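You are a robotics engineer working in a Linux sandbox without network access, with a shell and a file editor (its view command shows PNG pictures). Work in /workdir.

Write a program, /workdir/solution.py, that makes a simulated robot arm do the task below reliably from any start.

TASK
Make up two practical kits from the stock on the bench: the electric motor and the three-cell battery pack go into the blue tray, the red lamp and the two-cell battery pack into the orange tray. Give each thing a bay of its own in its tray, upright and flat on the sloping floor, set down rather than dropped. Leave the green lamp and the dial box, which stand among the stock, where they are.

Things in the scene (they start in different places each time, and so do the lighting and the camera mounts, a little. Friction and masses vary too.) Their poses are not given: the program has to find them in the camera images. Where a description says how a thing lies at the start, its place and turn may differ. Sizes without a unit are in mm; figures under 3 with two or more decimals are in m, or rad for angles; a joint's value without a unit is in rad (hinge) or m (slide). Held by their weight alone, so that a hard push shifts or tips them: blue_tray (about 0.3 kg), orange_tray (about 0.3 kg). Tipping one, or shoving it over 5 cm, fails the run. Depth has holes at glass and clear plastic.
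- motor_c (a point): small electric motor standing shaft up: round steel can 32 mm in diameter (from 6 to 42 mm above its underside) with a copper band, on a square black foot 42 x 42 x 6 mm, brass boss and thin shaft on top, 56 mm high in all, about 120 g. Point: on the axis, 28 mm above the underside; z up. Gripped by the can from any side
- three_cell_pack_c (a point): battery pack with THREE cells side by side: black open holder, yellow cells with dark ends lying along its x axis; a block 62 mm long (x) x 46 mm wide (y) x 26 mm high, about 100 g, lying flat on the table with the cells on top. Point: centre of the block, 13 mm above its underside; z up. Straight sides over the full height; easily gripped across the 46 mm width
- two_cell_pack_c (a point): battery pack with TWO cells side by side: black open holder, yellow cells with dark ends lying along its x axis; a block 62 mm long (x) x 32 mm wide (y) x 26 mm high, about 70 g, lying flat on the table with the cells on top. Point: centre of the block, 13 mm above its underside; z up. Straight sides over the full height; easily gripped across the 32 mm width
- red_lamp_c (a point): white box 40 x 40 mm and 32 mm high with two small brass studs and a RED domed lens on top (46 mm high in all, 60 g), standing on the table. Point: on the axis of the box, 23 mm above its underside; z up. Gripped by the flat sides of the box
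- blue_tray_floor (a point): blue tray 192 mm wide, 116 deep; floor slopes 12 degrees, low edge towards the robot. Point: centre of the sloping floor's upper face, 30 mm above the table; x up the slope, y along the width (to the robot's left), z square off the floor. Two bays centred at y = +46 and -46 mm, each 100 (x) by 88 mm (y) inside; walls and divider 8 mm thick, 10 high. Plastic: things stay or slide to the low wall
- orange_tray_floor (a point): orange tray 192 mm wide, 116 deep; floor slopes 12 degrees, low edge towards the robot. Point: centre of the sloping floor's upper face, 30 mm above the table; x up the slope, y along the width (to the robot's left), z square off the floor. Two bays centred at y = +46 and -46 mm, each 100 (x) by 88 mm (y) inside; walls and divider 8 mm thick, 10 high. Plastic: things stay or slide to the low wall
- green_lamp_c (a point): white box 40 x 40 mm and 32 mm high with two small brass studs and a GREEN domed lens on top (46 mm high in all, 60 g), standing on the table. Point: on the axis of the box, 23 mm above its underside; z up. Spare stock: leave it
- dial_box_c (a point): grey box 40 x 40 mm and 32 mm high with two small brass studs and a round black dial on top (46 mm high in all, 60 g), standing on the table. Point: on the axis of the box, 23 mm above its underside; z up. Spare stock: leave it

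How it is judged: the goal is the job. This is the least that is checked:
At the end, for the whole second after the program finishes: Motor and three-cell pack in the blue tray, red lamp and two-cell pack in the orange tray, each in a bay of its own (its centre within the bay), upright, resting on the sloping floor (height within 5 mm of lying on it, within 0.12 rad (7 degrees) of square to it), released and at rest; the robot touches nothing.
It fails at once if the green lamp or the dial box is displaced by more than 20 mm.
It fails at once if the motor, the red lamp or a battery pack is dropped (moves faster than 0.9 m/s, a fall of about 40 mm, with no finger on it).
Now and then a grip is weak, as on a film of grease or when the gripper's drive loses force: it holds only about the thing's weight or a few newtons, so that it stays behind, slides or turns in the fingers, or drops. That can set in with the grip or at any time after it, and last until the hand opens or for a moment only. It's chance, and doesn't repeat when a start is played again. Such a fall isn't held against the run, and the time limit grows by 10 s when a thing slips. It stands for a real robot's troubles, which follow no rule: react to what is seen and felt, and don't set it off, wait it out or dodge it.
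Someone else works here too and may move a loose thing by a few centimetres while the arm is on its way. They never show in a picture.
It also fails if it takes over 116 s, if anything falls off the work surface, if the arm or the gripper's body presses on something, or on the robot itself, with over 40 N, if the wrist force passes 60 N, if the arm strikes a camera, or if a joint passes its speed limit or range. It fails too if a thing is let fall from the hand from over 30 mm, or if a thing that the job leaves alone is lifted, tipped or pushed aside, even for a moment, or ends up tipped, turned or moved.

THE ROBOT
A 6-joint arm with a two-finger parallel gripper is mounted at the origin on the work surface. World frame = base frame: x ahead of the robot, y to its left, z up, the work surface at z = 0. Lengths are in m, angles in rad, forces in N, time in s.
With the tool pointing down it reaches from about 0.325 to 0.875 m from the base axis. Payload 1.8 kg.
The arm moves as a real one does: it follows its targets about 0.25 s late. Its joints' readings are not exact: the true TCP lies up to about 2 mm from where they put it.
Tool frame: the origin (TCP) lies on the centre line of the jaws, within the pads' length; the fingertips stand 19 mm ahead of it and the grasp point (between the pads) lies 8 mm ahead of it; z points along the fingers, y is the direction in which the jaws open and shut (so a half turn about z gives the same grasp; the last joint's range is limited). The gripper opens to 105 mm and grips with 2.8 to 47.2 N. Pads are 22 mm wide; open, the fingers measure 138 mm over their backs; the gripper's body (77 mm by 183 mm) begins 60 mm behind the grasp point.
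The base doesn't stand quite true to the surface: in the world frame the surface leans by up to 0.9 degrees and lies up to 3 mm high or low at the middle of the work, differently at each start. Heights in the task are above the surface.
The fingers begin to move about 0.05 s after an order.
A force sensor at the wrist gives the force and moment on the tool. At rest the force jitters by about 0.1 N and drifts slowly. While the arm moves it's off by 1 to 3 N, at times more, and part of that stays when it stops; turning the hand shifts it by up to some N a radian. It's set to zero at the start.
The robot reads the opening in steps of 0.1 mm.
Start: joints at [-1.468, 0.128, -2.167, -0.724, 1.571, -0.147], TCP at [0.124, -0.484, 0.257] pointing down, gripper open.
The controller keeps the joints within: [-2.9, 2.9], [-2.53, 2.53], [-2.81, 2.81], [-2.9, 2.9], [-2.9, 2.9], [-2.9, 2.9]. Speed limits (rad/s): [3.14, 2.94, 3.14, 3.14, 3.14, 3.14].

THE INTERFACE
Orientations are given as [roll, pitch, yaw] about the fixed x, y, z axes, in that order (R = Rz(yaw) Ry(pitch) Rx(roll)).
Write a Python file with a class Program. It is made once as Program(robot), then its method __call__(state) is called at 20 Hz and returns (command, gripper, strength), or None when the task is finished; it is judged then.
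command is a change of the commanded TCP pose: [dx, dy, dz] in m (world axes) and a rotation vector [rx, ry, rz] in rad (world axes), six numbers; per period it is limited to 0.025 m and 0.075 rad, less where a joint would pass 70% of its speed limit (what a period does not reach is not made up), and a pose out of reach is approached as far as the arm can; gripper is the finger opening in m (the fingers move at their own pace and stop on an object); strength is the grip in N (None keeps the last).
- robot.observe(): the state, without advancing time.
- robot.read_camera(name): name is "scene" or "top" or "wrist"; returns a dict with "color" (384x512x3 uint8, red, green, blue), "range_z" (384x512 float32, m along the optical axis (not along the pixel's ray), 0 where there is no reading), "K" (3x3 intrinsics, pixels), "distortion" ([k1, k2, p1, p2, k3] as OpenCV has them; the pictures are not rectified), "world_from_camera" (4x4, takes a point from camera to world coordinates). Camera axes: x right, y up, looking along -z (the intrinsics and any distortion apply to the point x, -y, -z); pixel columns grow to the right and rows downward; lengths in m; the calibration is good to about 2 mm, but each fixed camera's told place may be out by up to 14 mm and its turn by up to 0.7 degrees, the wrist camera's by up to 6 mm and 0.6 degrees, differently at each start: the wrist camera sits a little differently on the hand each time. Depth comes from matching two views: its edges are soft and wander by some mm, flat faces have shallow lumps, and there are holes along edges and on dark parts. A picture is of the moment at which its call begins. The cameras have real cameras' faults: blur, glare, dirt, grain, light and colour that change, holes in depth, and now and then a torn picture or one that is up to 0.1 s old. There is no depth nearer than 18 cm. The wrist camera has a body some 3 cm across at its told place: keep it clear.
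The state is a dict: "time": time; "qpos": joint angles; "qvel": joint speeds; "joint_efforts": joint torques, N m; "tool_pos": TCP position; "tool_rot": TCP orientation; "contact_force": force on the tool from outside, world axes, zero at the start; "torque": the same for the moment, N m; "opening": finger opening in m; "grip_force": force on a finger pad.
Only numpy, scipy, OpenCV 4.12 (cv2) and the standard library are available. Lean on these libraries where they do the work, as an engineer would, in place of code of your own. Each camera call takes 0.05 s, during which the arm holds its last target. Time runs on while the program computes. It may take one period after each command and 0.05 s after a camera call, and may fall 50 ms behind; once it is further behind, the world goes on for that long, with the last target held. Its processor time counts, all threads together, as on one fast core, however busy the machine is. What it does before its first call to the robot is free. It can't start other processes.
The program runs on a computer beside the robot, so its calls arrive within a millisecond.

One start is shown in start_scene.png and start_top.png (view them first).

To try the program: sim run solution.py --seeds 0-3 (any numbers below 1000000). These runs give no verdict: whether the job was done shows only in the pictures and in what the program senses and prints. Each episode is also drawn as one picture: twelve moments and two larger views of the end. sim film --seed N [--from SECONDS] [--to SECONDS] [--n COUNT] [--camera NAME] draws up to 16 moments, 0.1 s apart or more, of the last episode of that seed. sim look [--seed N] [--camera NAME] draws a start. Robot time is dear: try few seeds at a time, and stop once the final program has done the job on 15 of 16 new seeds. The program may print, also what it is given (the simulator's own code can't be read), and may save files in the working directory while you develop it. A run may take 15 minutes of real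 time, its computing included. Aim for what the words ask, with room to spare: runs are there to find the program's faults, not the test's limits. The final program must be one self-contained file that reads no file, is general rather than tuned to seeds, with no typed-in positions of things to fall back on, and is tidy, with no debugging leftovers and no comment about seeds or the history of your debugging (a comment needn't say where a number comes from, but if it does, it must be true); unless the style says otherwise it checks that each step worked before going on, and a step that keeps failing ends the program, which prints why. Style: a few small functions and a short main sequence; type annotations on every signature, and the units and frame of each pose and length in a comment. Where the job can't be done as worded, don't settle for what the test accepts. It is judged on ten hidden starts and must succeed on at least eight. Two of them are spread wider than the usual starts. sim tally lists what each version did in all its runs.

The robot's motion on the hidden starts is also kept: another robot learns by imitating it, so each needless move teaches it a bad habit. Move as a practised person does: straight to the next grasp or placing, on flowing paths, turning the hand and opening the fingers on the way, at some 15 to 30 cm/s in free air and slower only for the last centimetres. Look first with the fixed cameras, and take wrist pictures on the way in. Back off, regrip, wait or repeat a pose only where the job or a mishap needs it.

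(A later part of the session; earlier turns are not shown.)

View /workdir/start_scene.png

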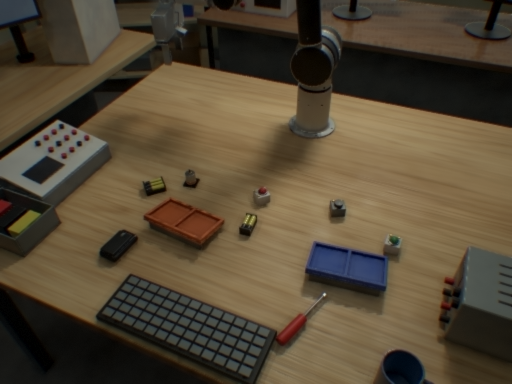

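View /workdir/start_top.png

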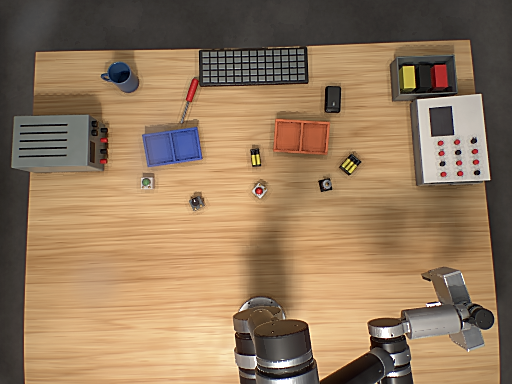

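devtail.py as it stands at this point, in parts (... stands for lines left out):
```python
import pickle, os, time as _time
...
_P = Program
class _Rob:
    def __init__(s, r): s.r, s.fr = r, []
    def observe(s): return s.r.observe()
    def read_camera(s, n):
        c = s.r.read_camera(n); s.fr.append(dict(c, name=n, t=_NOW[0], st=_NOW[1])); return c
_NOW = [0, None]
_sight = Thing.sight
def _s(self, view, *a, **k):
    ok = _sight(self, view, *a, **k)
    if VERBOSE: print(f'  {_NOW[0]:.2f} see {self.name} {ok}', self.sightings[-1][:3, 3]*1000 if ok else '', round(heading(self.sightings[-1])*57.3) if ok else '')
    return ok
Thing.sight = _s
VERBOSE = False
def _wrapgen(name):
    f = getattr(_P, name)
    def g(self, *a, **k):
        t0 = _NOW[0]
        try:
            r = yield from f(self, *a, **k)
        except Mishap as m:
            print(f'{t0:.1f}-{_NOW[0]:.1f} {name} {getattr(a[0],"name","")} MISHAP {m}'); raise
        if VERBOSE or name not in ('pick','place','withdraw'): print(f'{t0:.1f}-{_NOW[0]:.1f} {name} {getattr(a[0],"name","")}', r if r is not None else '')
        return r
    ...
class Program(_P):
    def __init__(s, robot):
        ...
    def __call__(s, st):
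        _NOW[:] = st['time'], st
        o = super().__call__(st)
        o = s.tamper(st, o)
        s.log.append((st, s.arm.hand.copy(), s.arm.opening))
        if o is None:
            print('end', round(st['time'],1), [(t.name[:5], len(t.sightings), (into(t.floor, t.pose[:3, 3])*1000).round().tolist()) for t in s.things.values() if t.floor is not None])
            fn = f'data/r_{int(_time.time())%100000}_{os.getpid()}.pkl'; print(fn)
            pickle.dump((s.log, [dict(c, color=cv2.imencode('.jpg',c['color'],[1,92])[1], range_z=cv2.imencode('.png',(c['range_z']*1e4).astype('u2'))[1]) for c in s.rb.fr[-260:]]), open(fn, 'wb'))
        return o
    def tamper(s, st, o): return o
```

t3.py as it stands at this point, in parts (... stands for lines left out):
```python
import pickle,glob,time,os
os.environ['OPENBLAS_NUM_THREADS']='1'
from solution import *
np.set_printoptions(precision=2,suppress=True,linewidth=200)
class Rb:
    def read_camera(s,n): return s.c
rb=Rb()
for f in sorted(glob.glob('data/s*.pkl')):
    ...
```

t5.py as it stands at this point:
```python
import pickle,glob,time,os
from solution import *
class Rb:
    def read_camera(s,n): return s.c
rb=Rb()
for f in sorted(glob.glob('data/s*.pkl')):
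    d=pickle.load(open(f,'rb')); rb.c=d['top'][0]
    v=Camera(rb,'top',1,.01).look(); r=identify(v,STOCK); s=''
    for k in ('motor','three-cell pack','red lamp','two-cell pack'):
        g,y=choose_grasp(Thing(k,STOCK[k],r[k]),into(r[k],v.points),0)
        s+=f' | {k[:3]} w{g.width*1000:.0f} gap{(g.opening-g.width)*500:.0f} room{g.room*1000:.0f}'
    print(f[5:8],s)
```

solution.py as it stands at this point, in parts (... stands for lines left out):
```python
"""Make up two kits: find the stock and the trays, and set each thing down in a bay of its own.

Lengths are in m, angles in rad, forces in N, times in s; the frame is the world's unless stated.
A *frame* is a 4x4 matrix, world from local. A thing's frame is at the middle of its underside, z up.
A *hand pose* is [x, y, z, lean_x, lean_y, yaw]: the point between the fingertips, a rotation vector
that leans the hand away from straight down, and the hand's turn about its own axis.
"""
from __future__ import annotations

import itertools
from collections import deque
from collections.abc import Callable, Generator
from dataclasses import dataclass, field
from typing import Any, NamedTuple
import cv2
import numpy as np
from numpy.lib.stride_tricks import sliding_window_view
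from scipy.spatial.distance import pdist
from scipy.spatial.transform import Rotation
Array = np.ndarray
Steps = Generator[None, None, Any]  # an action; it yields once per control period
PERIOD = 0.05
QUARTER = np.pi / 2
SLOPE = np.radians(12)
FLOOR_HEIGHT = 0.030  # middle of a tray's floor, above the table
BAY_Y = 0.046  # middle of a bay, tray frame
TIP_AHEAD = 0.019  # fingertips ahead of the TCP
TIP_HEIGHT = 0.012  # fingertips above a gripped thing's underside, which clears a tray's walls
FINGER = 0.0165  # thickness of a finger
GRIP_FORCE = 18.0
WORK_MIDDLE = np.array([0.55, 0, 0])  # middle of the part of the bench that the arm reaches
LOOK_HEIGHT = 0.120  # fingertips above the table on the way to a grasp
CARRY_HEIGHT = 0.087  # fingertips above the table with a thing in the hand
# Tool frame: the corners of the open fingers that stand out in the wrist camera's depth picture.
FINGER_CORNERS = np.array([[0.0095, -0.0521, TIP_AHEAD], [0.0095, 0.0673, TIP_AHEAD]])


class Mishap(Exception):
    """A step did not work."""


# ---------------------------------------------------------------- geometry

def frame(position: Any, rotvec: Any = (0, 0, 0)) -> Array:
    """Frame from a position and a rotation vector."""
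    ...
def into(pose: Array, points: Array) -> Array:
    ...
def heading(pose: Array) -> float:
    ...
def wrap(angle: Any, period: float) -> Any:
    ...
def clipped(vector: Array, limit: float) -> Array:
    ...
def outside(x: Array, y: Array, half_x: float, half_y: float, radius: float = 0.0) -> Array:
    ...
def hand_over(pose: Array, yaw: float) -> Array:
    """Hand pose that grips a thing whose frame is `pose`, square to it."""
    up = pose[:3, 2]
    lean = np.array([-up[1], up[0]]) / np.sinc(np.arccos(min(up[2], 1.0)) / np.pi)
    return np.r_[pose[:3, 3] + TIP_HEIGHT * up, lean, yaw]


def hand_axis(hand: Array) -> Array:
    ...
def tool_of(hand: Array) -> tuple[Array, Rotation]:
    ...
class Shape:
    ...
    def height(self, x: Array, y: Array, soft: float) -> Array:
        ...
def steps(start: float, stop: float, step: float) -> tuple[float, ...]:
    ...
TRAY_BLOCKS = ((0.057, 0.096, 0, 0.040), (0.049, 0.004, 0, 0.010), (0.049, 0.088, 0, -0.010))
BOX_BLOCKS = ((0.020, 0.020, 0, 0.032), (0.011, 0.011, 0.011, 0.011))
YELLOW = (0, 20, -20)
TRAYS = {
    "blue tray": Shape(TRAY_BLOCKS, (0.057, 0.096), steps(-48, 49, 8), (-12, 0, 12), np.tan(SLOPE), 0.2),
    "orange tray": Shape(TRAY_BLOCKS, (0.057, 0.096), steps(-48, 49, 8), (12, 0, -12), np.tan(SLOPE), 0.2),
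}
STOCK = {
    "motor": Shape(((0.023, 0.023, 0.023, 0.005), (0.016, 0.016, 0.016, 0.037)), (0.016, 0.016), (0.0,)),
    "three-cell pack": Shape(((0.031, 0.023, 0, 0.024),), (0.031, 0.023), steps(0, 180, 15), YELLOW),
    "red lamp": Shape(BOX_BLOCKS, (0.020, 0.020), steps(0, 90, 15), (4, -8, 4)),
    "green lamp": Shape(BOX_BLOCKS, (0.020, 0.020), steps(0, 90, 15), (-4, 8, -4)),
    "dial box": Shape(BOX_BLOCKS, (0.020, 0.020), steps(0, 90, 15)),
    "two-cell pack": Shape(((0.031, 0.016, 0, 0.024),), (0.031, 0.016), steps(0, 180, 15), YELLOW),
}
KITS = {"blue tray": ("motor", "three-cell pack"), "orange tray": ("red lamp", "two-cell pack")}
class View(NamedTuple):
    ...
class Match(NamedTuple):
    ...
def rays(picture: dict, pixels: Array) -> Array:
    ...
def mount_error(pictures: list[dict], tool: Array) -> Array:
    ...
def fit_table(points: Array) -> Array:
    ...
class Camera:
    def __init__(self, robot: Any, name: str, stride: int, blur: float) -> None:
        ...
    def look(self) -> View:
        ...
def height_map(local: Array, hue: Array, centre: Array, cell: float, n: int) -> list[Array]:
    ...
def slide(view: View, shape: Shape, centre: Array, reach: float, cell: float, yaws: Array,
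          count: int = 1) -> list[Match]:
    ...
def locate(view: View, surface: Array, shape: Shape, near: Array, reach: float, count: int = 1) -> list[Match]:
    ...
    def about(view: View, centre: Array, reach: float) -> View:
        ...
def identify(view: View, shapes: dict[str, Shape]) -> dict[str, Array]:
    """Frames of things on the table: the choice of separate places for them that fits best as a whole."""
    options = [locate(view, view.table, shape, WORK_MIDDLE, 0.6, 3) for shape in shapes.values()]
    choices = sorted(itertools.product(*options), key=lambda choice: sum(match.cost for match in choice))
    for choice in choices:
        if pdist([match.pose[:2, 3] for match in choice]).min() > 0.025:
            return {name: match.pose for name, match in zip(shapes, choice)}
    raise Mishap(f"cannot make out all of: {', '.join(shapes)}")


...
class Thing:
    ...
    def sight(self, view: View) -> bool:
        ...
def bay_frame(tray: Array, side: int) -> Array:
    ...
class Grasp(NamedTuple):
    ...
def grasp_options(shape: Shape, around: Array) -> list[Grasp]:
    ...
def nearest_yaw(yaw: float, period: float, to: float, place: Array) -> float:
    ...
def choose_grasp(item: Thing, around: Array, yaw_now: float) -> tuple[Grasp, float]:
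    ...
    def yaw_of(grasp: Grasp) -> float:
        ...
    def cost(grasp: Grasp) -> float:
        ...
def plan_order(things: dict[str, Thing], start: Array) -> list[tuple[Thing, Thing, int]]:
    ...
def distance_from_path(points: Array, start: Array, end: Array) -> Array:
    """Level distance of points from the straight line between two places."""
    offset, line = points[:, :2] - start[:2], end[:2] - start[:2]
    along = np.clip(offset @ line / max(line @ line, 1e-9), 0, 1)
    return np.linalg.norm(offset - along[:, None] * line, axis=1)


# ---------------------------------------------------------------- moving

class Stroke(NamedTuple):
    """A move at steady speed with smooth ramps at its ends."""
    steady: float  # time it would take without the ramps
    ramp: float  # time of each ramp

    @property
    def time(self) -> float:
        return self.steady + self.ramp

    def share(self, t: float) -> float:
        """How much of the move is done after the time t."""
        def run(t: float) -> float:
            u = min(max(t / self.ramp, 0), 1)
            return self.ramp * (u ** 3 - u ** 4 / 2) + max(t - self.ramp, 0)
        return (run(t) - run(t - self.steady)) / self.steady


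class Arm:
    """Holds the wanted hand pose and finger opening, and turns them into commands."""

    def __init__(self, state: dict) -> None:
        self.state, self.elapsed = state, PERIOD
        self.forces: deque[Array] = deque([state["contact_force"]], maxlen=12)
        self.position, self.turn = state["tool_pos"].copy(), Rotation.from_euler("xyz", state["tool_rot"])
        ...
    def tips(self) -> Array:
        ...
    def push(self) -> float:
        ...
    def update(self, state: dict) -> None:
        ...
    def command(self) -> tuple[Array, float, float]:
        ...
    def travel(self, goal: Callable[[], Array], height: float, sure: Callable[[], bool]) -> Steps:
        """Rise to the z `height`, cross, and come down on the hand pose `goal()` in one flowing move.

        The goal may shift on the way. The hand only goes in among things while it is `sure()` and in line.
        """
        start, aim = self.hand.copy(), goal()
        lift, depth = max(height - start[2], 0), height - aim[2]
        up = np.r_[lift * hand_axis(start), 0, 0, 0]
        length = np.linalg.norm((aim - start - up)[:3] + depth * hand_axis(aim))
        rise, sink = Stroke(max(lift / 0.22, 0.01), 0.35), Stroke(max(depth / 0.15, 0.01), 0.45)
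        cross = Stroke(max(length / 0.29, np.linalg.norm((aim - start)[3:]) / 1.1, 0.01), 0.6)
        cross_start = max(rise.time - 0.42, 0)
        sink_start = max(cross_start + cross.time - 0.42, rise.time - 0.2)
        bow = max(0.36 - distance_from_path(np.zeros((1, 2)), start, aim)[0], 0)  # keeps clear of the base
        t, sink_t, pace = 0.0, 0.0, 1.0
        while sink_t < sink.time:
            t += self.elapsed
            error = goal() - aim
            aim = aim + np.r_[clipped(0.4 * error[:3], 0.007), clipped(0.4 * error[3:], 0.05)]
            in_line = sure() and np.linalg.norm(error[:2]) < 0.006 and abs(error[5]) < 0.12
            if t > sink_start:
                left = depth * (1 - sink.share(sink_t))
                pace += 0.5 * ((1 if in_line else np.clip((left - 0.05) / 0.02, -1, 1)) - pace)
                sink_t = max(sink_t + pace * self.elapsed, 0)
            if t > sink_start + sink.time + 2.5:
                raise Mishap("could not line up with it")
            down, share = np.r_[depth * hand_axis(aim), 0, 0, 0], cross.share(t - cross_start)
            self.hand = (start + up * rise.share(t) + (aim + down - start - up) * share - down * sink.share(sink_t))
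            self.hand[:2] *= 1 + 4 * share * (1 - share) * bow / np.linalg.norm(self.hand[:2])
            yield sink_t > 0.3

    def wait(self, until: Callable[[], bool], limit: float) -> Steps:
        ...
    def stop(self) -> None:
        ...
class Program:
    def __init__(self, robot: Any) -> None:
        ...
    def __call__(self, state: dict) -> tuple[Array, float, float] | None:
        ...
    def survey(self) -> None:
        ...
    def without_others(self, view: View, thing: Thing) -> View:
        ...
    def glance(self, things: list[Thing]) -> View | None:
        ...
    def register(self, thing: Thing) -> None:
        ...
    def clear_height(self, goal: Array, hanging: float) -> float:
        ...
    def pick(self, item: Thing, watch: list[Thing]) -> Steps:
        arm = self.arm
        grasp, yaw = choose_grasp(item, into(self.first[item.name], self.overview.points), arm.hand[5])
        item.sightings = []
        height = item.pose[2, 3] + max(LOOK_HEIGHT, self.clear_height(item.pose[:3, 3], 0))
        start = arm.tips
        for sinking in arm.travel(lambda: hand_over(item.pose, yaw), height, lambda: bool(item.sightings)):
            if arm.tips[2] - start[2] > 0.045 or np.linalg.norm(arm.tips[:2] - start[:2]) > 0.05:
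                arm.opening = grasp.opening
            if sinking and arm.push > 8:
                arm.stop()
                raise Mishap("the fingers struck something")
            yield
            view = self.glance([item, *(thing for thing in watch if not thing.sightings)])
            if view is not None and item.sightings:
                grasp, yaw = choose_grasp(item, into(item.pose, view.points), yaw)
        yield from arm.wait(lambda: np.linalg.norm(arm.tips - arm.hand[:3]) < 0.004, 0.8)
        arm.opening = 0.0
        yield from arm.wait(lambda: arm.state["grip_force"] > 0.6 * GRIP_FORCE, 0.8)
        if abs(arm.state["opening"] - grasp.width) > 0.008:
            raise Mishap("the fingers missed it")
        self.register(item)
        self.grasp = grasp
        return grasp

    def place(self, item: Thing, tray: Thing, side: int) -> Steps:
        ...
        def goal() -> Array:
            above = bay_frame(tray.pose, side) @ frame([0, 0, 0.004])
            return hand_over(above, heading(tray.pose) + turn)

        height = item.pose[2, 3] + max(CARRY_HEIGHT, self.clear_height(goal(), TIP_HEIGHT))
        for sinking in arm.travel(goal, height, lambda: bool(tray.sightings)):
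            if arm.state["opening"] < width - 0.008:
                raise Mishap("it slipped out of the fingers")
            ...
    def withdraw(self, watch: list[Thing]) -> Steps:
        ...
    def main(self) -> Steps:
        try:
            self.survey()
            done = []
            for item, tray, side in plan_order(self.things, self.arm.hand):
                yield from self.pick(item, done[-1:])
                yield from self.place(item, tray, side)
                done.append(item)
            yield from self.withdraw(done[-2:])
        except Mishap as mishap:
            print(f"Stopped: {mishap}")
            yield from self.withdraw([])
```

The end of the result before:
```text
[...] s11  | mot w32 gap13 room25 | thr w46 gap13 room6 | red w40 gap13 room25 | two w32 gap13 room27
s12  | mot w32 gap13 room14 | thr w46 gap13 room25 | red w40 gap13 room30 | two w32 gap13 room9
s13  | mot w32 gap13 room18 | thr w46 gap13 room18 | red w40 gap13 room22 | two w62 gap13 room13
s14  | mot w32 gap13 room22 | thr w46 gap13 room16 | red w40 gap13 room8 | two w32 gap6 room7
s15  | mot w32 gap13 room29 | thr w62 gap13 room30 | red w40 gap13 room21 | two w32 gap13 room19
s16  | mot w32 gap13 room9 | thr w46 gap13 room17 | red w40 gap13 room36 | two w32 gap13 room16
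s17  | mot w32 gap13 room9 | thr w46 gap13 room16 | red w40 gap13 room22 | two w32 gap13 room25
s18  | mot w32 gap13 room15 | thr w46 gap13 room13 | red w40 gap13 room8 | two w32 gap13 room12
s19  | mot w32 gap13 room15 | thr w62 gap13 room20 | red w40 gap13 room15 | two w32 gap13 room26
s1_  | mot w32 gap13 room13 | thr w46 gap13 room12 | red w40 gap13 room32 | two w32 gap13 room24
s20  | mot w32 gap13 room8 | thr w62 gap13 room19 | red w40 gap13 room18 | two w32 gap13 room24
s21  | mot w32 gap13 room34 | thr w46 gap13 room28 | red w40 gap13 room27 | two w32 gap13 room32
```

```bash
cd /workdir; cp solution.py v1.py; cat > solution.py <<'E'
"""Make up two kits: find the stock and the trays, and set each thing down in a bay of its own.

Lengths are in m, angles in rad, forces in N and times in s; the frame is the world's unless stated.
A *frame* is a 4x4 matrix, world from local. A thing's frame is at the middle of its underside, z up.
A *hand pose* is [x, y, z, lean_x, lean_y, yaw]: the point between the fingertips, a rotation vector
that leans the hand away from straight down, and the hand's turn about its own axis.
"""
from __future__ import annotations

import itertools
from collections import deque
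from collections.abc import Callable, Generator, Iterator
from dataclasses import dataclass, field
from typing import Any, NamedTuple

import cv2
import numpy as np
from numpy.lib.stride_tricks import sliding_window_view
from scipy.spatial.distance import cdist, pdist
from scipy.spatial.transform import Rotation

Array = np.ndarray
Steps = Generator[None, None, None]  # an action; it yields once per control period

PERIOD = 0.05  # s
QUARTER = np.pi / 2  # rad
SLOPE = np.radians(12)  # rad, of a tray's floor
FLOOR_HEIGHT = 0.030  # m, middle of a tray's floor above the table
BAY_Y = 0.046  # m, middle of a bay from the middle of its tray
BAY_HALF = (0.050, 0.044)  # m, half a bay's inside along the floor's x and y
WORK_MIDDLE = np.array([0.55, 0, 0])  # m, world: about the middle of the arm's reach, where searches are centred
TIP_AHEAD = 0.019  # m, fingertips ahead of the TCP
TIP_HEIGHT = 0.012  # m, fingertips above a gripped thing's underside, so that they clear a tray's walls
FINGER = 0.0165  # m, thickness of a finger
WIDE_OPEN = 0.105  # m
LOOK_HEIGHT = 0.120  # m, fingertips above the table on the way to a grasp
CARRY_HEIGHT = 0.087  # m, fingertips above the table with a thing in the hand
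GRIP_FORCE = 15.0  # N
MAX_MISHAPS = 4  # for each thing
# m, tool frame: the two corners of the open fingers that stand out in the wrist camera's depth picture
FINGER_CORNERS = np.array([[0.0095, -0.0521, TIP_AHEAD], [0.0095, 0.0673, TIP_AHEAD]])


class Mishap(Exception):
    """A step did not work."""


# ---------------------------------------------------------------- geometry

def frame(position: Any, rotvec: Any = (0, 0, 0)) -> Array:
    """Frame from a position (m) and a rotation vector (rad)."""
    pose = np.eye(4)
    pose[:3, :3] = Rotation.from_rotvec(rotvec).as_matrix()
    pose[:3, 3] = position
    return pose


def into(pose: Array, points: Array) -> Array:
    """World points (m) expressed in the frame `pose`."""
    return (points - pose[:3, 3]) @ pose[:3, :3]


def heading(pose: Array) -> float:
    """Turn (rad) of a frame's x axis about z."""
    return float(np.arctan2(pose[1, 0], pose[0, 0]))


def clipped(vector: Array, limit: float) -> Array:
    """The vector, shortened to the length `limit` if it is longer."""
    return vector * min(1.0, limit / max(np.linalg.norm(vector), 1e-12))


def outside(x: Array, y: Array, half_x: float, half_y: float, radius: float = 0.0) -> Array:
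    """Signed distance (m) from a rectangle with rounded corners that is centred on the origin."""
    dx, dy = np.abs(x) - half_x + radius, np.abs(y) - half_y + radius
    return np.hypot(np.maximum(dx, 0), np.maximum(dy, 0)) + np.minimum(np.maximum(dx, dy), 0) - radius


def off_path(points: Array, start: Array, end: Array) -> Array:
    """Level distance (m) of world points from the straight path between two places."""
    offset, line = points[:, :2] - start[:2], end[:2] - start[:2]
    along = np.clip(offset @ line / max(line @ line, 1e-9), 0, 1)
    return np.linalg.norm(offset - along[:, None] * line, axis=1)


def floor_frame(tray: Array, side: int = 0) -> Array:
    """Frame on a tray's sloping floor: at its middle, or at that of the left (+1) or right (-1) bay."""
    return tray @ frame([0, side * BAY_Y, FLOOR_HEIGHT], [0, -SLOPE, 0])


def hand_over(pose: Array, yaw: float) -> Array:
    """Hand pose that grips a thing whose frame is `pose`, square to it."""
    up = pose[:3, 2]
    lean = np.array([-up[1], up[0]]) / np.sinc(np.arccos(min(up[2], 1.0)) / np.pi)
    return np.r_[pose[:3, 3] + TIP_HEIGHT * up, lean, yaw]


def backward(hand: Array) -> Array:
    """Change of a hand pose for each m that the hand backs off along its own axis."""
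    return np.r_[Rotation.from_rotvec([hand[3], hand[4], 0]).apply([0, 0, 1]), 0, 0, 0]


# ---------------------------------------------------------------- shapes

@dataclass(frozen=True)
class Shape:
    """A thing seen from above, in its own frame (m)."""
    blocks: tuple[tuple[float, float, float, float], ...]  # stacked: half x, half y, corner radius, height
    half: tuple[float, float]  # half sizes of its body in x and y
    yaws: tuple[float, ...]  # rad, headings to try; a single one for a round thing
    colour: tuple[float, float, float] | None = None  # of the last block: weights on a tint, 1 is a clear match
    slope: float = 0.0  # rise of its top along x
    cover: float = 0.45  # share of it that must be seen to place it

    def beyond(self, x: Array, y: Array) -> Array:
        """Signed distance (m) from its outline."""
        return outside(x, y, *self.blocks[0][:3])

    def height(self, x: Array, y: Array, blur: float) -> Array:
        """Height (m) of its top, with the edges smeared over the length `blur`."""
        masks = [np.clip(0.5 - outside(x, y, *block[:3]) / blur, 0, 1) for block in self.blocks]
        return sum(mask * block[3] for mask, block in zip(masks, self.blocks)) + masks[0] * x * self.slope

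    @property
    def top(self) -> float:
        """Height (m) at its middle."""
        return sum(block[3] for block in self.blocks)


def angles(start: float, stop: float, step: float) -> tuple[float, ...]:
    """Evenly spaced angles in rad, from a range in degrees."""
    return tuple(np.radians(np.arange(start, stop, step)))


TRAY = ((0.057, 0.096, 0, 0.040), (0.049, 0.004, 0, 0.010), (0.049, 0.088, 0, -0.010))
BOX = ((0.020, 0.020, 0, 0.032), (0.011, 0.011, 0.011, 0.011))
TRAYS = {
    "blue tray": Shape(TRAY, (0.057, 0.096), angles(-48, 49, 8), (-12, 0, 12), np.tan(SLOPE), 0.2),
    "orange tray": Shape(TRAY, (0.057, 0.096), angles(-48, 49, 8), (12, 0, -12), np.tan(SLOPE), 0.2),
}
STOCK = {
    "motor": Shape(((0.023, 0.023, 0.023, 0.005), (0.016, 0.016, 0.016, 0.037)), (0.016, 0.016), (0.0,)),
    "three-cell pack": Shape(((0.031, 0.023, 0, 0.024),), (0.031, 0.023), angles(0, 180, 15), (0, 20, -20)),
    "two-cell pack": Shape(((0.031, 0.016, 0, 0.024),), (0.031, 0.016), angles(0, 180, 15), (0, 20, -20)),
    "red lamp": Shape(BOX, (0.020, 0.020), angles(0, 90, 15), (4, -8, 4)),
    "green lamp": Shape(BOX, (0.020, 0.020), angles(0, 90, 15), (-4, 8, -4)),
    "dial box": Shape(BOX, (0.020, 0.020), angles(0, 90, 15)),
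}
KITS = {"blue tray": ("motor", "three-cell pack"), "orange tray": ("red lamp", "two-cell pack")}


# ---------------------------------------------------------------- seeing

class View(NamedTuple):
    """What one picture shows of the bench."""
    points: Array  # N x 3, m, world
    tint: Array  # N x 3, shares of red, green and blue
    table: Array  # frame of the work surface as this picture has it
    blur: float  # m, length over which edges are smeared

    def only(self, keep: Array) -> View:
        return self._replace(points=self.points[keep], tint=self.tint[keep])


class Match(NamedTuple):
    """A place where a shape fits a view."""
    pose: Array  # the thing's frame
    cost: float  # m, the misfit with charges for unseen parts and a wrong colour
    misfit: float  # m, rms difference in height from the shape
    hue: float  # 1 or more where the colour clearly matches
    cover: float  # share of the shape that was seen


def rays(picture: dict, pixels: Array) -> Array:
    """Lines of sight through pixels (column, row), in the camera's frame at a depth of 1 m."""
    flat = cv2.undistortPoints(pixels.reshape(-1, 1, 2).astype(float), picture["K"], picture["distortion"])[:, 0]
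    return np.c_[flat[:, 0], -flat[:, 1], -np.ones(len(flat))]


def mount_error(pictures: list[dict], tool: Array) -> Array:
    """How far (m, camera frame) the wrist camera sits from its told place, by where it sees the open fingers.

    The fingers are too near to have depth, so they stand out as a gap in the depth picture in any light.
    `tool` is the tool's frame.
    """
    blind = np.all([picture["range_z"] == 0 for picture in pictures], axis=0).astype(np.uint8)
    labels = cv2.connectedComponents(cv2.morphologyEx(blind, cv2.MORPH_OPEN, np.ones((3, 3))))[1]
    hand = labels == labels[-1, 256]
    top = hand.argmax(axis=0)
    left_row, right_row = (min(int(np.percentile(top[columns], 75)), 300) for columns in np.s_[70:115, 335:380])
    left = np.percentile([239 - hand[left_row + k, 239::-1].argmax() for k in range(3, 9)], 25)
    right = np.percentile([511 - hand[right_row + k, ::-1].argmax() - 1.35 * k for k in range(2, 30)], 25)
    mount = np.linalg.inv(tool) @ pictures[0]["world_from_camera"]
    sight = rays(pictures[0], np.array([[left, left_row], [right, right_row]])) @ mount[:3, :3].T
    sight *= np.ptp(FINGER_CORNERS[:, 1]) / np.linalg.norm(sight[0] - sight[1])
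    error = (FINGER_CORNERS - sight).mean(axis=0) - mount[:3, 3]
    return mount[:3, :3].T @ error if np.linalg.norm(error) < 0.012 else np.zeros(3)


def fit_table(points: Array) -> Array:
    """Frame of the plane that most of the low world points lie on."""
    design = np.c_[points[:, :2], np.ones(len(points))]
    plane = np.array([0, 0, np.percentile(points[:, 2], 20)])
    for band in (0.012, 0.008, 0.005, 0.004):
        flat = np.abs(points[:, 2] - design @ plane) < band
        plane = np.linalg.lstsq(design[flat], points[flat, 2], rcond=None)[0]
    return frame([0, 0, plane[2]], [plane[1], -plane[0], 0])


class Camera:
    """Turns a camera's pictures into views, from every `stride`-th pixel."""

    def __init__(self, robot: Any, name: str, stride: int, blur: float) -> None:
        self.robot, self.name, self.stride, self.blur = robot, name, stride, blur
        self.shift = np.zeros(3)  # m, camera frame: its true place less its told place
        self.rays: Array | None = None

    def look(self) -> View:
        picture, n = self.robot.read_camera(self.name), self.stride
        if self.rays is None:
            self.rays = rays(picture, np.mgrid[0:384:n, 0:512:n][::-1].reshape(2, -1).T)
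        depth, pose = cv2.medianBlur(picture["range_z"], 3)[::n, ::n].ravel(), picture["world_from_camera"]
        points = (self.rays * depth[:, None] + self.shift) @ pose[:3, :3].T + pose[:3, 3]
        keep = (depth > 0) & (points[:, 0] > 0.15) & (points[:, 0] < 0.95) & (points[:, 2] > -0.05)
        points, colour = points[keep], picture["color"][::n, ::n].reshape(-1, 3)[keep] + 8.0
        table = fit_table(points[::11]) if len(points) > 1000 else np.eye(4)
        return View(points, colour / (colour @ np.ones((3, 1))), table, self.blur)


def height_map(points: Array, hue: Array, centre: Array, cell: float, n: int) -> list[Array]:
    """Grids of 2n+1 cells a side about `centre` (m, the points' frame): seen or not, mean height, mean hue."""
    row, column = (np.rint((points[:, k] - centre[k]) / cell).astype(int) + n for k in (0, 1))
    side = 2 * n + 1
    keep = (row >= 0) & (row < side) & (column >= 0) & (column < side)
    sums = [np.bincount(row[keep] * side + column[keep], values, side * side).reshape(side, side)
            for values in (None, np.clip(points[keep, 2], 0, 0.07), hue[keep])]
    return [(grid / np.maximum(sums[0], 1)).astype(np.float32) for grid in sums]


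def slide(view: View, shape: Shape, centre: Array, reach: float, cell: float, yaws: Array,
          count: int = 1) -> list[Match]:
    """The `count` best places for a shape within `reach` of `centre` (m), in the frame that the view is in."""
    margin = max(0.008, 2 * cell)
    size, shifts = int((np.hypot(*shape.blocks[0][:2]) + margin) / cell), int(round(reach / cell))
    hue = view.tint @ shape.colour if shape.colour else np.ones(len(view.tint))
    seen, height, hue = height_map(view.points, hue, centre, cell, shifts + size)
    raised = cv2.blur(((height > 0.012) & (height < 0.06)) - 0.4 * seen, (size, size))
    cells = np.argwhere(raised[size:-size, size:-size] > 0.01)
    seen, height, hue = (sliding_window_view(grid, (2 * size + 1,) * 2)[tuple(cells.T)]
                         .reshape(-1, (2 * size + 1) ** 2) for grid in (seen, height, hue))

    x, y = np.mgrid[-size:size + 1, -size:size + 1].reshape(2, -1, 1).astype(np.float32) * cell
    cos, sin = np.cos(yaws, dtype=np.float32), np.sin(yaws, dtype=np.float32)
    u, v = x * cos + y * sin, y * cos - x * sin
    model = shape.height(u, v, max(cell, view.blur)).astype(np.float32)
    window = (shape.beyond(u, v) < margin).astype(np.float32)
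    crown = (outside(u, v, *shape.blocks[-1][:3]) < 0).astype(np.float32)

    squares = height ** 2 @ window - 2 * (height @ model) + seen @ model ** 2
    misfit = np.sqrt(np.abs(squares) / np.maximum(seen @ window, 1))
    cover, hue = seen @ model / model.sum(axis=0), hue @ crown / np.maximum(seen @ crown, 1)
    cost = misfit + 0.003 * (1 - cover) + 0.01 * np.clip(1 - hue, 0, 2)
    cost[(misfit > 0.014) | (cover < 0.6 * shape.cover)] = np.inf
    places, matches = centre + (cells - shifts) * cell, []
    while len(matches) < count and np.isfinite(cost).any():
        i, j = np.unravel_index(cost.argmin(), cost.shape)
        pose = frame([*places[i], 0], [0, 0, yaws[j]])
        matches.append(Match(pose, cost[i, j], misfit[i, j], hue[i, j], cover[i, j]))
        cost[np.linalg.norm(places - places[i], axis=1) < 0.03] = np.inf
    return matches


def locate(view: View, surface: Array, shape: Shape, near: Array, reach: float, count: int = 1) -> list[Match]:
    """The `count` best places on the frame `surface` for a shape within `reach` (m) of the world point `near`."""
    def about(view: View, centre: Array, reach: float) -> View:
        return view.only(np.abs(view.points[:, :2] - centre).max(axis=1) < reach + 1.5 * max(shape.half) + 0.02)

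    centre, rough, found = into(surface, near)[:2], max(0.005, min(shape.half) / 8), []
    view = about(view._replace(points=into(surface, view.points)), centre, reach)
    for match in slide(view, shape, centre, reach, rough, np.array(shape.yaws), count):
        patch, fine = about(view, match.pose[:2, 3], 0.01), max(view.blur / 2.5, 0.4 * rough)
        for step in (0.06, 0.015):
            yaws = heading(match.pose) + step * (np.arange(-3, 4) if len(shape.yaws) > 1 else np.zeros(1))
            match, = slide(patch, shape, match.pose[:2, 3], 3 * fine, fine, yaws) or [match]
        found.append(match._replace(pose=surface @ match.pose))
    return found


def identify(view: View, shapes: dict[str, Shape]) -> dict[str, Array]:
    """Frames of things on the table: the choice of separate places for them that fits best as a whole."""
    options = [locate(view, view.table, shape, WORK_MIDDLE, 0.6, 3) for shape in shapes.values()]
    for choice in sorted(itertools.product(*options), key=lambda choice: sum(match.cost for match in choice)):
        if pdist([match.pose[:2, 3] for match in choice]).min() > 0.025:
            return {name: match.pose for name, match in zip(shapes, choice)}
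    raise Mishap(f"cannot make out all of: {', '.join(shapes)}")


@dataclass(eq=False)
class Thing:
    """A tray or a piece of stock."""
    name: str
    shape: Shape
    pose: Array  # its frame, as best known
    on: Thing | None = None  # the tray it stands in
    sightings: list[Array] = field(default_factory=list)  # its frames in the latest wrist pictures


class Bench:
    """Where things are: first from the top camera, then from the wrist camera as the hand comes by."""

    def __init__(self, overview: View) -> None:
        self.overview = overview
        self.first = identify(overview, TRAYS) | identify(overview, STOCK)  # frames as the top camera has them
        level = frame([0, 0, 0]) @ np.linalg.inv(overview.table)
        self.things = {name: Thing(name, (TRAYS | STOCK)[name], level @ pose) for name, pose in self.first.items()}
        self.offsets: dict[str, Array] = {}  # m, first wrist sighting less the top camera's place
        points = into(overview.table, overview.points)
        self.clutter = points[(points[:, 0] > 0.25) & (points[:, 2] > 0.02) & (points[:, 2] < 0.2)]  # m, table frame

    def match(self, thing: Thing, view: View, on: Thing | None, reach: float) -> Match | None:
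        """The thing within `reach` (m) of its known place, in the tray `on` or on the table, if clearly there."""
        view = view.only(np.abs(view.points[:, :2] - thing.pose[:2, 3]).max(axis=1) < reach + 0.13)
        for other in self.things.values() if self.offsets else ():
            if other not in (thing, on) and np.linalg.norm((other.pose - thing.pose)[:2, 3]) < reach + 0.15:
                x, y, z = into(other.pose, view.points).T
                view = view.only((z < 0.012) | (other.shape.beyond(x, y) > 0.006))
        surface = floor_frame(on.pose) if on else view.table
        for match in locate(view, surface, thing.shape, thing.pose[:3, 3], reach):
            in_tray = on is None or on.shape.beyond(*into(surface, match.pose[:3, 3])[:2]) < 0
            if in_tray and match.misfit < 0.0065 + view.blur / 3 and match.hue > 0.3 and match.cover > thing.shape.cover:
                return match
        return None

    def track(self, thing: Thing, view: View) -> bool:
        """Update a thing from a wrist view, by the middle one of its last three sightings."""
        match = self.match(thing, view, thing.on, 0.07)
        if match is None:
            return False
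        thing.sightings = [match.pose, *thing.sightings[:2]]
        places = [pose[:3, 3] for pose in thing.sightings]
        thing.pose = thing.sightings[cdist(places, places).sum(axis=1).argmin()]
        if thing.name not in self.offsets:
            self.offsets[thing.name] = (thing.pose - self.first[thing.name])[:3, 3]
            for name in self.things.keys() - self.offsets.keys():
                self.things[name].pose[:3, 3] = self.first[name][:3, 3] + np.median([*self.offsets.values()], axis=0)
        return True

    def find(self, item: Thing, view: View, reach: float) -> bool:
        """Look for a lost item within `reach` (m) of where it was, on the table and in the trays."""
        places = [(self.match(item, view, on, reach), on) for on in (None, *(self.things[name] for name in TRAYS))]
        places = sorted((place for place in places if place[0]), key=lambda place: place[0].cost)
        if places:
            item.pose, item.on = places[0][0].pose, places[0][1]
        return bool(places)

    def clear_height(self, start: Array, end: Array, hanging: float) -> float:
        """Fingertip height (m above the table) that clears a path, with a load `hanging` (m) below the fingertips."""
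        distance = off_path(self.clutter, start, end)
        tops = [FLOOR_HEIGHT + thing.shape.top + 0.014 for thing in self.things.values()
                if thing.on and off_path(thing.pose[None, :3, 3], start, end)[0] < 0.075]
        under_fingers = max([self.clutter[distance < 0.06, 2].max(initial=0), *tops])
        under_body = self.clutter[distance < 0.12, 2].max(initial=0)
        return max(under_fingers + hanging + 0.018, under_body - 0.05)


# ---------------------------------------------------------------- planning

@dataclass(eq=False)
class Job:
    """One item and the bay it goes into."""
    item: Thing
    tray: Thing
    side: int  # +1 for the left bay, -1 for the right
    mishaps: int = 0
    done: bool = False

    @property
    def bay(self) -> Array:
        return floor_frame(self.tray.pose, self.side)

    def check(self) -> None:
        """The job is done once the item has been seen upright on the floor of its bay, within the walls."""
        pose, (half_x, half_y, radius, _) = np.linalg.inv(self.bay) @ self.item.pose, self.item.shape.blocks[0]
        extent = np.abs(pose[:2, 3]) + np.abs(pose[:2, :2]) @ [half_x - radius, half_y - radius] + radius
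        self.done = self.item.on is self.tray and bool(self.item.sightings) and all(extent - BAY_HALF < 0.003)


def plan_jobs(things: dict[str, Thing], start: Array) -> list[Job]:
    """The jobs, in the order and with the bays that give the shortest path from the world point `start` (m)."""
    plans = []
    for signs in itertools.product((1, -1), repeat=len(KITS)):
        jobs = [Job(things[name], things[tray], sign * side)
                for (tray, names), sign in zip(KITS.items(), signs) for name, side in zip(names, (1, -1))]
        ends = {job: (job.item.pose[:2, 3], job.bay[:2, 3]) for job in jobs}
        for order in itertools.permutations(jobs):
            path = np.array([start[:2], *(point for job in order for point in ends[job])])
            plans.append((np.linalg.norm(np.diff(path, axis=0), axis=1).sum(), list(order)))
    return min(plans, key=lambda plan: plan[0])[1]


class Grasp(NamedTuple):
    """A way to grip an item."""
    yaw: float  # rad, of the hand
    width: float  # m, of the item between the jaws
    gap: float  # m, between the item and each finger on the way in
    room: float  # m, the least distance of the hand from anything on the way in


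def grasp_options(shape: Shape, pose: Array, view: View) -> Iterator[Grasp]:
    """The ways to grip a shape whose frame is `pose`, among what the view shows around it."""
    around = into(pose, view.points)
    around = around[(around[:, 2] > TIP_HEIGHT + view.blur / 4) & (np.abs(around[:, :2]).max(axis=1) < 0.13)]
    around = around[shape.beyond(around[:, 0], around[:, 1]) > 0.003 + view.blur]
    tall = around[:, 2] > TIP_HEIGHT + 0.06  # up to the gripper's body
    radial = np.arctan2(pose[1, 3], pose[0, 3])
    for turn in angles(0, 180, 15) if len(shape.yaws) == 1 else (0.0, QUARTER):
        x, y, _ = into(frame([0, 0, 0], [0, 0, turn]), around).T
        width = 2 * shape.half[0 if turn else 1]
        yaws = heading(pose) + turn + np.pi * np.arange(-3, 3)
        for gap in (0.013, 0.010, 0.007, 0.005):
            distance = np.where(tall, outside(x, y, 0.039, 0.092), outside(x, y, 0.012, width / 2 + gap + FINGER))
            room = np.sort(np.r_[distance, np.full(4, gap)])[3]  # passes over a few stray points
            for yaw in yaws[np.abs(yaws - radial) < 2.3]:  # within the last joint's range
                yield Grasp(yaw, width, gap, room)


def choose_grasp(options: Iterator[Grasp], yaw: float, room: float, turn_cost: float) -> Grasp:
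    """The grasp that has `room` (m), spans the narrow side, and turns little from `yaw` (`turn_cost` per rad)."""
    return min(options, key=lambda grasp: 600 * max(room - grasp.room, 0) - 20 * grasp.room + 80 * grasp.width
               + turn_cost * abs(grasp.yaw - yaw))


# ---------------------------------------------------------------- moving

class Stroke(NamedTuple):
    """The timing of a move at steady speed with smooth ramps at its ends."""
    steady: float  # s it would take without the ramps
    ramp: float  # s of each ramp

    @property
    def time(self) -> float:
        return self.steady + self.ramp

    def share(self, t: float) -> float:
        """How much of the move is done after `t` s."""
        def run(t: float) -> float:
            u = min(max(t / self.ramp, 0), 1)
            return self.ramp * (u ** 3 - u ** 4 / 2) + max(t - self.ramp, 0)
        return (run(t) - run(t - self.steady)) / self.steady


class Arm:
    """Holds the wanted hand pose and finger opening, and turns them into commands."""

    def __init__(self, state: dict) -> None:
        self.state = state
        self.elapsed = PERIOD  # s since the last command
        self.forces: deque[Array] = deque(maxlen=12)  # N, world, the latest readings
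        self.position = state["tool_pos"].copy()  # m, world, the TCP as commanded so far
        self.turn = Rotation.from_euler("xyz", state["tool_rot"])  # the tool's orientation as commanded so far
        self.hand = np.r_[self.tips, 0, 0, state["tool_rot"][2]]  # wanted hand pose
        self.opening = WIDE_OPEN  # m, wanted

    @property
    def tips(self) -> Array:
        """Measured point between the fingertips (m, world)."""
        return self.state["tool_pos"] + Rotation.from_euler("xyz", self.state["tool_rot"]).apply([0, 0, TIP_AHEAD])

    @property
    def push(self) -> float:
        """Force (N) up the hand's axis, over what it was a moment ago."""
        return float((self.forces[-1] - np.median(list(self.forces)[:7], axis=0)) @ backward(self.hand)[:3])

    @property
    def holding(self) -> bool:
        return self.opening == 0 and self.state["opening"] > 0.002

    def update(self, state: dict) -> None:
        self.elapsed = float(np.clip(state["time"] - self.state["time"], PERIOD, 2 * PERIOD))
        self.state = state
        self.forces.append(state["contact_force"])

    def command(self) -> tuple[Array, float, float]:
        """One period's step towards the wanted hand pose, kept small enough to be followed in full."""
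        turn = Rotation.from_rotvec([*self.hand[3:5], 0]) * Rotation.from_euler("xz", [np.pi, self.hand[5]])
        shift = clipped((self.hand + TIP_AHEAD * backward(self.hand))[:3] - self.position, 0.021)
        spin = clipped((turn * self.turn.inv()).as_rotvec(), 0.065)
        self.position, self.turn = self.position + shift, Rotation.from_rotvec(spin) * self.turn
        return np.r_[shift, spin], self.opening, GRIP_FORCE

    def travel(self, goal: Callable[[], Array], height: float,
               pace: Callable[[], float] = lambda: 1.0) -> Iterator[bool]:
        """Rise to the world z `height`, cross, and come down on the hand pose `goal()` in one flowing move.

        The goal may shift on the way. The hand goes in among things only while it is in line with the goal,
        at the share `pace()` of its usual speed. Yields each period whether it is coming down.
        """
        start, aim = self.hand.copy(), goal()
        lift, depth = max(height - start[2], 0), max(height - aim[2], 0)
        up = lift * backward(start)
        way = aim + depth * backward(aim) - start - up
        rise, sink = Stroke(max(lift / 0.22, 0.01), 0.35), Stroke(max(depth / 0.15, 0.01), 0.45)
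        cross = Stroke(max(np.linalg.norm(way[:3]) / 0.28, np.linalg.norm(way[3:]) / 1.1, 0.01), 0.6)
        cross_start = max(rise.time - 0.42, 0)
        sink_start = max(cross_start + cross.time - 0.42, rise.time - 0.2)
        bow = max(0.35 - off_path(np.zeros((1, 2)), start, aim)[0], 0)  # m outwards, to keep clear of the base
        t, sink_t, rate = 0.0, 0.0, 1.0
        while sink_t < sink.time:
            t += self.elapsed
            error = goal() - aim
            aim = aim + np.r_[clipped(0.4 * error[:3], 0.007), clipped(0.4 * error[3:], 0.05)]
            if t > sink_start:
                in_line = np.linalg.norm(error[:2]) < 0.006 and abs(error[5]) < 0.12
                left = depth * (1 - sink.share(sink_t))
                rate += 0.5 * (np.clip((left - 0.05) / 0.02, in_line and pace() or -1, 1) - rate)
                sink_t = max(sink_t + rate * self.elapsed, 0)
            if t > sink_start + sink.time + 2.5:
                raise Mishap("could not line up")
            down, share = depth * backward(aim), cross.share(t - cross_start)
            self.hand = start + up * rise.share(t) + (aim + down - start - up) * share - down * sink.share(sink_t)
            self.hand[:2] *= 1 + 4 * share * (1 - share) * bow / np.linalg.norm(self.hand[:2])
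            yield sink_t > 0.3

    def wait(self, until: Callable[[], bool], limit: float) -> Steps:
        """Hold still until a condition is met, for `limit` s at most."""
        end = self.state["time"] + limit
        while not until() and self.state["time"] < end:
            yield

    def arrive(self, within: float) -> Steps:
        """Wait for the arm to come `within` (m) of the wanted hand pose."""
        yield from self.wait(lambda: np.linalg.norm(self.tips - self.hand[:3]) < within, 0.8)

    def stop(self) -> None:
        """Take back the part of the commanded move that the arm has not made yet."""
        self.hand[:3] = self.tips

    def touch_down(self, limit: float) -> Steps:
        """Creep along the hand's axis until the load rests on something, for `limit` (m) at most."""
        for _ in range(int(limit / 0.0009)):
            if self.push > 2.5:
                break
            self.hand = self.hand - 0.0009 * backward(self.hand)
            yield
        self.stop()

    def release(self) -> Steps:
        width = self.state["opening"]
        self.opening = min(width + 0.014, WIDE_OPEN)
        yield from self.wait(lambda: self.state["opening"] > width + 0.008, 0.6)


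# ---------------------------------------------------------------- the task

class Program:
    def __init__(self, robot: Any) -> None:
        cv2.setNumThreads(1)
        self.robot = robot
        self.wrist = Camera(robot, "wrist", 2, 0.004)
        self.top, self.scene = Camera(robot, "top", 1, 0.010), Camera(robot, "scene", 1, 0.010)
        self.arm: Arm | None = None
        self.bench: Bench | None = None
        self.grasp: Grasp | None = None  # the latest one
        self.next_picture = 0.0  # s
        self.task = self.main()

    def __call__(self, state: dict) -> tuple[Array, float, float] | None:
        self.arm = self.arm or Arm(state)
        self.arm.update(state)
        try:
            next(self.task)
        except StopIteration:
            return None
        except Mishap as mishap:
            print(f"Stopped: {mishap}")
            return None
        return self.arm.command()

    def glance(self, things: list[Thing]) -> View | None:
        """Track those of the things that the wrist camera has in range, if a picture is due."""
        tips, now = self.arm.tips, self.arm.state["time"]
        things = [thing for thing in things if np.linalg.norm(tips[:2] - thing.pose[:2, 3]) < 0.16
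                  and tips[2] - thing.pose[2, 3] > thing.shape.top + 0.028]  # far enough to have depth
        if not things or now < self.next_picture:
            return None
        self.next_picture = now + 0.14
        view = self.wrist.look()
        return view if any([self.bench.track(thing, view) for thing in things]) else None

    def pick(self, item: Thing, last: Job | None) -> Steps:
        """Go to an item and grip it; on the way out of the last job's bay, check that job."""
        arm, bench, start = self.arm, self.bench, self.arm.tips
        if item.name in bench.offsets:
            options = grasp_options(item.shape, item.pose, self.wrist.look())
        else:
            options = grasp_options(item.shape, bench.first[item.name], bench.overview)
        grasp, item.sightings = choose_grasp(options, arm.hand[5], 0.009, 0.6), []
        height = item.pose[2, 3] + max(LOOK_HEIGHT, bench.clear_height(start, item.pose[:3, 3], 0))
        for sinking in arm.travel(lambda: hand_over(item.pose, grasp.yaw), height,
                                  lambda: bool(item.sightings) * (1.0 if grasp.room > 0.008 else 0.45)):
            if np.linalg.norm(arm.tips - start) > 0.045 or sinking:
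                arm.opening = grasp.width + 2 * grasp.gap
            if sinking and arm.push > 8:
                arm.stop()
                raise Mishap("the fingers struck something")
            yield
            view = self.glance([item] if last is None or last.done else [item, last.item])
            if last and not last.done:
                last.check()
                if not last.done and np.linalg.norm(arm.tips[:2] - start[:2]) > 0.16 - 0.12 * sinking:
                    raise Mishap("not seen standing in its bay")
            if view and item.sightings:
                grasp = choose_grasp(grasp_options(item.shape, item.pose, view), grasp.yaw, 0.006, 3.0)
        yield from arm.arrive(0.005)
        arm.opening, self.grasp = 0.0, grasp
        yield from arm.wait(lambda: arm.state["grip_force"] > 0.6 * GRIP_FORCE, 0.8)
        if abs(arm.state["opening"] - grasp.width) > 0.008:
            arm.opening = grasp.width + 2 * grasp.gap
            yield from arm.wait(lambda: arm.state["opening"] > arm.opening - 0.004, 0.6)
            raise Mishap("the fingers did not close on its sides")

    def place(self, job: Job) -> Steps:
        """Carry the item in the hand to its bay, set it down and let go."""
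        arm, item, tray, width = self.arm, job.item, job.tray, self.arm.state["opening"]
        twist = heading(item.pose) - arm.hand[5]  # rad, the item's heading in the hand
        sag = 0.035 * (abs(width - self.grasp.width) > 0.008)  # m it may have slid down in the fingers
        # Of the hand's turns that are square to the tray, these two put the wrist camera over it.
        turn = min((0, -job.side * QUARTER), key=lambda turn: abs(heading(tray.pose) + turn - arm.hand[5]))
        clear = self.bench.clear_height(arm.hand, job.bay[:3, 3], TIP_HEIGHT)
        item.on, item.sightings, tray.sightings = None, [], []
        for sinking in arm.travel(lambda: hand_over(job.bay @ frame([0, 0, 0.004 + sag]), heading(tray.pose) + turn),
                                  tray.pose[2, 3] + max(CARRY_HEIGHT, clear) + sag,
                                  lambda: float(bool(tray.sightings) or job.mishaps > 1)):
            item.pose = frame(arm.tips * [1, 1, 0], [0, 0, arm.hand[5] + twist])
            if arm.state["opening"] < width - 0.008:
                yield from arm.wait(lambda: not arm.holding, 0.5)
                raise Mishap("it slipped in the fingers" if arm.holding else "it slipped out of the fingers")
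            if arm.state["grip_force"] < 0.6 * GRIP_FORCE:
                sag = max(sag, 0.015)
            if sinking and arm.push > 6:
                break
            yield
            self.glance([tray])
        yield from arm.touch_down(0.016 + sag)
        if into(job.bay, arm.tips)[2] > TIP_HEIGHT + 0.025 + sag:
            raise Mishap("something is in the way above its bay")
        yield from arm.release()
        item.on, item.pose = tray, job.bay @ frame([0, 0, 0], [0, 0, turn + twist])

    def withdraw(self, last: Job) -> Steps:
        """Back out of the last job's bay, and check that job."""
        goal = self.arm.hand + 0.09 * backward(self.arm.hand)
        for _ in self.arm.travel(lambda: goal, goal[2]):
            yield
            self.glance([last.item])
        yield from self.arm.arrive(0.005)
        self.glance([last.item])
        last.check()
        if not last.done:
            raise Mishap("not seen standing in its bay")

    def search(self, job: Job) -> Steps:
        """Find the job's item again: with the wrist camera where it was, or where a fixed camera sees it."""
        arm, item = self.arm, job.item
        for camera in (self.scene, self.top, None):
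            yaw = arm.hand[5]
            goal = np.r_[item.pose[:2, 3] - 0.03 * np.array([np.cos(yaw), np.sin(yaw)]), 0.15, 0, 0, yaw]
            for _ in arm.travel(lambda: goal, goal[2]):
                if arm.tips[2] > 0.09 or arm.opening == 0:
                    arm.opening = WIDE_OPEN
                yield
            yield from arm.arrive(0.005)
            view = self.wrist.look()
            if self.bench.find(item, view, 0.12) and self.bench.track(item, view):
                return job.check()
            if camera:
                self.bench.find(item, camera.look(), 0.5)
        raise Mishap(f"cannot find the {item.name} standing upright")

    def main(self) -> Steps:
        tool = frame(self.arm.position, self.arm.turn.as_rotvec())
        self.wrist.shift = mount_error([self.robot.read_camera("wrist") for _ in range(2)], tool)
        self.bench = Bench(self.top.look())
        jobs, last = plan_jobs(self.bench.things, self.arm.hand), None  # `last` is the job just set down
        while not all(job.done for job in jobs):
            job = next((job for job in jobs if not job.done and job is not last), last)
            try:
                if job is last:
                    yield from self.withdraw(last)
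                    continue
                if not self.arm.holding:
                    yield from self.pick(job.item, last)
                yield from self.place(job)
                last = job
            except Mishap as mishap:
                job, last = last if last and not last.done else job, None
                job.mishaps += 1
                print(f"{job.item.name}: {mishap}")
                if job.mishaps > MAX_MISHAPS:
                    raise Mishap(f"the {job.item.name} went wrong {job.mishaps} times") from mishap
                if not self.arm.holding:
                    yield from self.search(job)
E
python3 - <<'E'
s=open('devtail.py').read()
a=s.index("_sight = Thing.sight"); b=s.index("VERBOSE = False")
s=s[:a]+'''_track = Bench.track
def _s(self, thing, view):
    ok = _track(self, thing, view)
    if VERBOSE: print(f'  {_NOW[0]:.2f} see {thing.name} {ok}', thing.sightings[0][:3, 3]*1000 if ok else '', round(heading(thing.sightings[0])*57.3) if ok else '')
    return ok
Bench.track = _s
'''+s[b:]
s=s.replace("[(t.name[:5], len(t.sightings), (into(t.floor, t.pose[:3, 3])*1000).round().tolist()) for t in s.things.values() if t.floor is not None]","[(t.name[:5], t.on.name[0], len(t.sightings), (into(floor_frame(t.on.pose), t.pose[:3, 3])*1000).round().astype(int).tolist()[:2]) for t in s.bench.things.values() if t.on], 'weak', [round(l[0]['time'],2) for l,p in zip(s.log[1:],s.log) if l[2]==0 and l[0]['grip_force']<10<p[0]['grip_force']]")
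s=s.replace('{getattr(a[0],"name","")}','{getattr(getattr(a[0],"item",a[0]),"name","")}').replace("r if r is not None else '')","self.grasp if name=='pick' else '')")
s+='''
def inject(when):
    """when: {carry number: (seconds after the grip, seconds open)}"""
    def tamper(s, st, o):
        d = s.__dict__.setdefault('_d', dict(n=0, t=None))
        if o is None: return o
        if s.arm.opening != 0: d['t'] = None
        elif d['t'] is None and st['grip_force'] > 10: d.update(t=st['time'], n=d['n']+1, w=st['opening'])
        if d['t'] is not None and d['n'] in when:
            a, b = when[d['n']]
            if a <= st['time']-d['t'] < a+b: return o[0], d['w']+0.003, o[2]
        return o
    Program.tamper = tamper
'''
open('devtail.py','w').write(s)
E
cat > t5.py <<'E'
import pickle,glob,time,os
os.environ['OPENBLAS_NUM_THREADS']='1'
from solution import *
class Rb:
    def read_camera(s,n): return s.c
rb=Rb()
for f in sorted(glob.glob('data/s*.pkl')):
    d=pickle.load(open(f,'rb')); rb.c=d['top'][0]; t=time.time()
    v=Camera(rb,'top',1,.01).look(); b=Bench(v); r=b.first; s=f'{time.time()-t:.2f}'
    for k in ('motor','three-cell pack','red lamp','two-cell pack'):
        g=choose_grasp(grasp_options(STOCK[k],r[k],v),0,.009,.6)
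        s+=f' | {k[:3]} ({r[k][0,3]:.2f},{r[k][1,3]:.2f}) w{g.width*1000:.0f} gap{g.gap*1000:.0f} room{g.room*1000:.0f}'
    print(f[5:8],s)
E
python3 t5.py
```

```text
s02 1.12 | mot (0.49,-0.17) w32 gap13 room13 | thr (0.49,-0.49) w46 gap13 room13 | red (0.52,-0.04) w40 gap13 room13 | two (0.53,0.13) w32 gap13 room13
s03 0.99 | mot (0.39,-0.22) w32 gap13 room13 | thr (0.58,-0.01) w46 gap13 room13 | red (0.55,-0.36) w40 gap13 room13 | two (0.41,-0.08) w32 gap13 room13
s04 0.96 | mot (0.50,0.30) w32 gap13 room13 | thr (0.48,-0.02) w46 gap13 room13 | red (0.40,0.35) w40 gap13 room13 | two (0.51,0.15) w32 gap13 room13
s05 0.90 | mot (0.58,0.10) w32 gap13 room13 | thr (0.47,-0.18) w46 gap13 room13 | red (0.44,-0.41) w40 gap13 room13 | two (0.41,-0.33) w32 gap13 room13
s06 0.93 | mot (0.49,-0.42) w32 gap13 room13 | thr (0.44,0.23) w46 gap13 room13 | red (0.52,-0.17) w40 gap10 room9 | two (0.51,0.06) w32 gap13 room13
s07 0.92 | mot (0.44,0.18) w32 gap13 room13 | thr (0.50,-0.39) w46 gap13 room13 | red (0.55,-0.21) w40 gap13 room13 | two (0.42,0.32) w32 gap13 room13
s08 0.81 | mot (0.55,-0.30) w32 gap13 room13 | thr (0.37,0.27) w46 gap13 room13 | red (0.58,0.28) w40 gap13 room13 | two (0.49,-0.42) w32 gap13 room13
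s09 0.88 | mot (0.37,-0.23) w32 gap13 room13 | thr (0.49,-0.07) w46 gap13 room13 | red (0.36,0.31) w40 gap10 room10 | two (0.43,0.05) w32 gap13 room13
s0_ 0.88 | mot (0.46,-0.25) w32 gap13 room13 | thr (0.42,0.39) w46 gap13 room13 | red (0.61,-0.28) w40 gap13 room13 | two (0.50,0.18) w32 gap13 room13
s10 1.02 | mot (0.53,-0.43) w32 gap13 room13 | thr (0.51,0.17) w46 gap13 room13 | red (0.43,-0.01) w40 gap13 room13 | two (0.38,0.27) w32 gap13 room13
s11 0.91 | mot (0.48,-0.12) w32 gap13 room13 | thr (0.40,0.30) w46 gap13 room13 | red (0.44,-0.40) w40 gap13 room13 | two (0.54,0.37) w32 gap13 room13
s12 0.82 | mot (0.50,-0.04) w32 gap13 room13 | thr (0.42,0.19) w46 gap13 room13 | red (0.49,-0.32) w40 gap13 room13 | two (0.36,0.36) w32 gap13 room13
s13 0.84 | mot (0.37,-0.33) w32 gap13 room13 | thr (0.38,0.33) w46 gap13 room13 | red (0.55,0.07) w40 gap13 room13 | two (0.52,0.48) w62 gap13 room13
s14 0.89 | mot (0.36,0.24) w32 gap13 room13 | thr (0.53,0.39) w46 gap13 room13 | red (0.49,-0.17) w40 gap10 room10 | two (0.43,0.05) w32 gap13 room13
s15 0.88 | mot (0.48,0.05) w32 gap13 room13 | thr (0.53,-0.29) w46 gap13 room13 | red (0.38,0.23) w40 gap13 room13 | two (0.42,0.36) w32 gap13 room13
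s16 0.87 | mot (0.44,0.27) w32 gap13 room13 | thr (0.45,-0.03) w46 gap13 room13 | red (0.33,0.39) w40 gap13 room13 | two (0.42,-0.14) w32 gap13 room13
s17 0.80 | mot (0.44,0.30) w32 gap13 room13 | thr (0.36,-0.22) w46 gap13 room13 | red (0.39,0.15) w40 gap13 room13 | two (0.37,-0.32) w32 gap13 room13
s18 0.88 | mot (0.48,0.01) w32 gap13 room13 | thr (0.55,-0.16) w46 gap13 room13 | red (0.39,-0.26) w40 gap13 room13 | two (0.40,0.23) w32 gap13 room13
s19 0.87 | mot (0.57,-0.14) w32 gap13 room13 | thr (0.55,0.30) w46 gap13 room13 | red (0.43,0.07) w40 gap13 room13 | two (0.52,-0.33) w32 gap13 room13
s1_ 1.02 | mot (0.50,0.39) w32 gap13 room13 | thr (0.38,0.21) w46 gap13 room13 | red (0.42,-0.15) w40 gap13 room13 | two (0.49,0.01) w32 gap13 room13
s20 0.89 | mot (0.58,-0.06) w32 gap13 room13 | thr (0.39,0.24) w46 gap13 room13 | red (0.47,0.17) w40 gap13 room13 | two (0.51,-0.43) w32 gap13 room13
s21 0.90 | mot (0.55,-0.28) w32 gap13 room13 | thr (0.51,0.03) w46 gap13 room13 | red (0.39,0.20) w40 gap13 room13 | two (0.58,0.44) w32 gap13 room13
```

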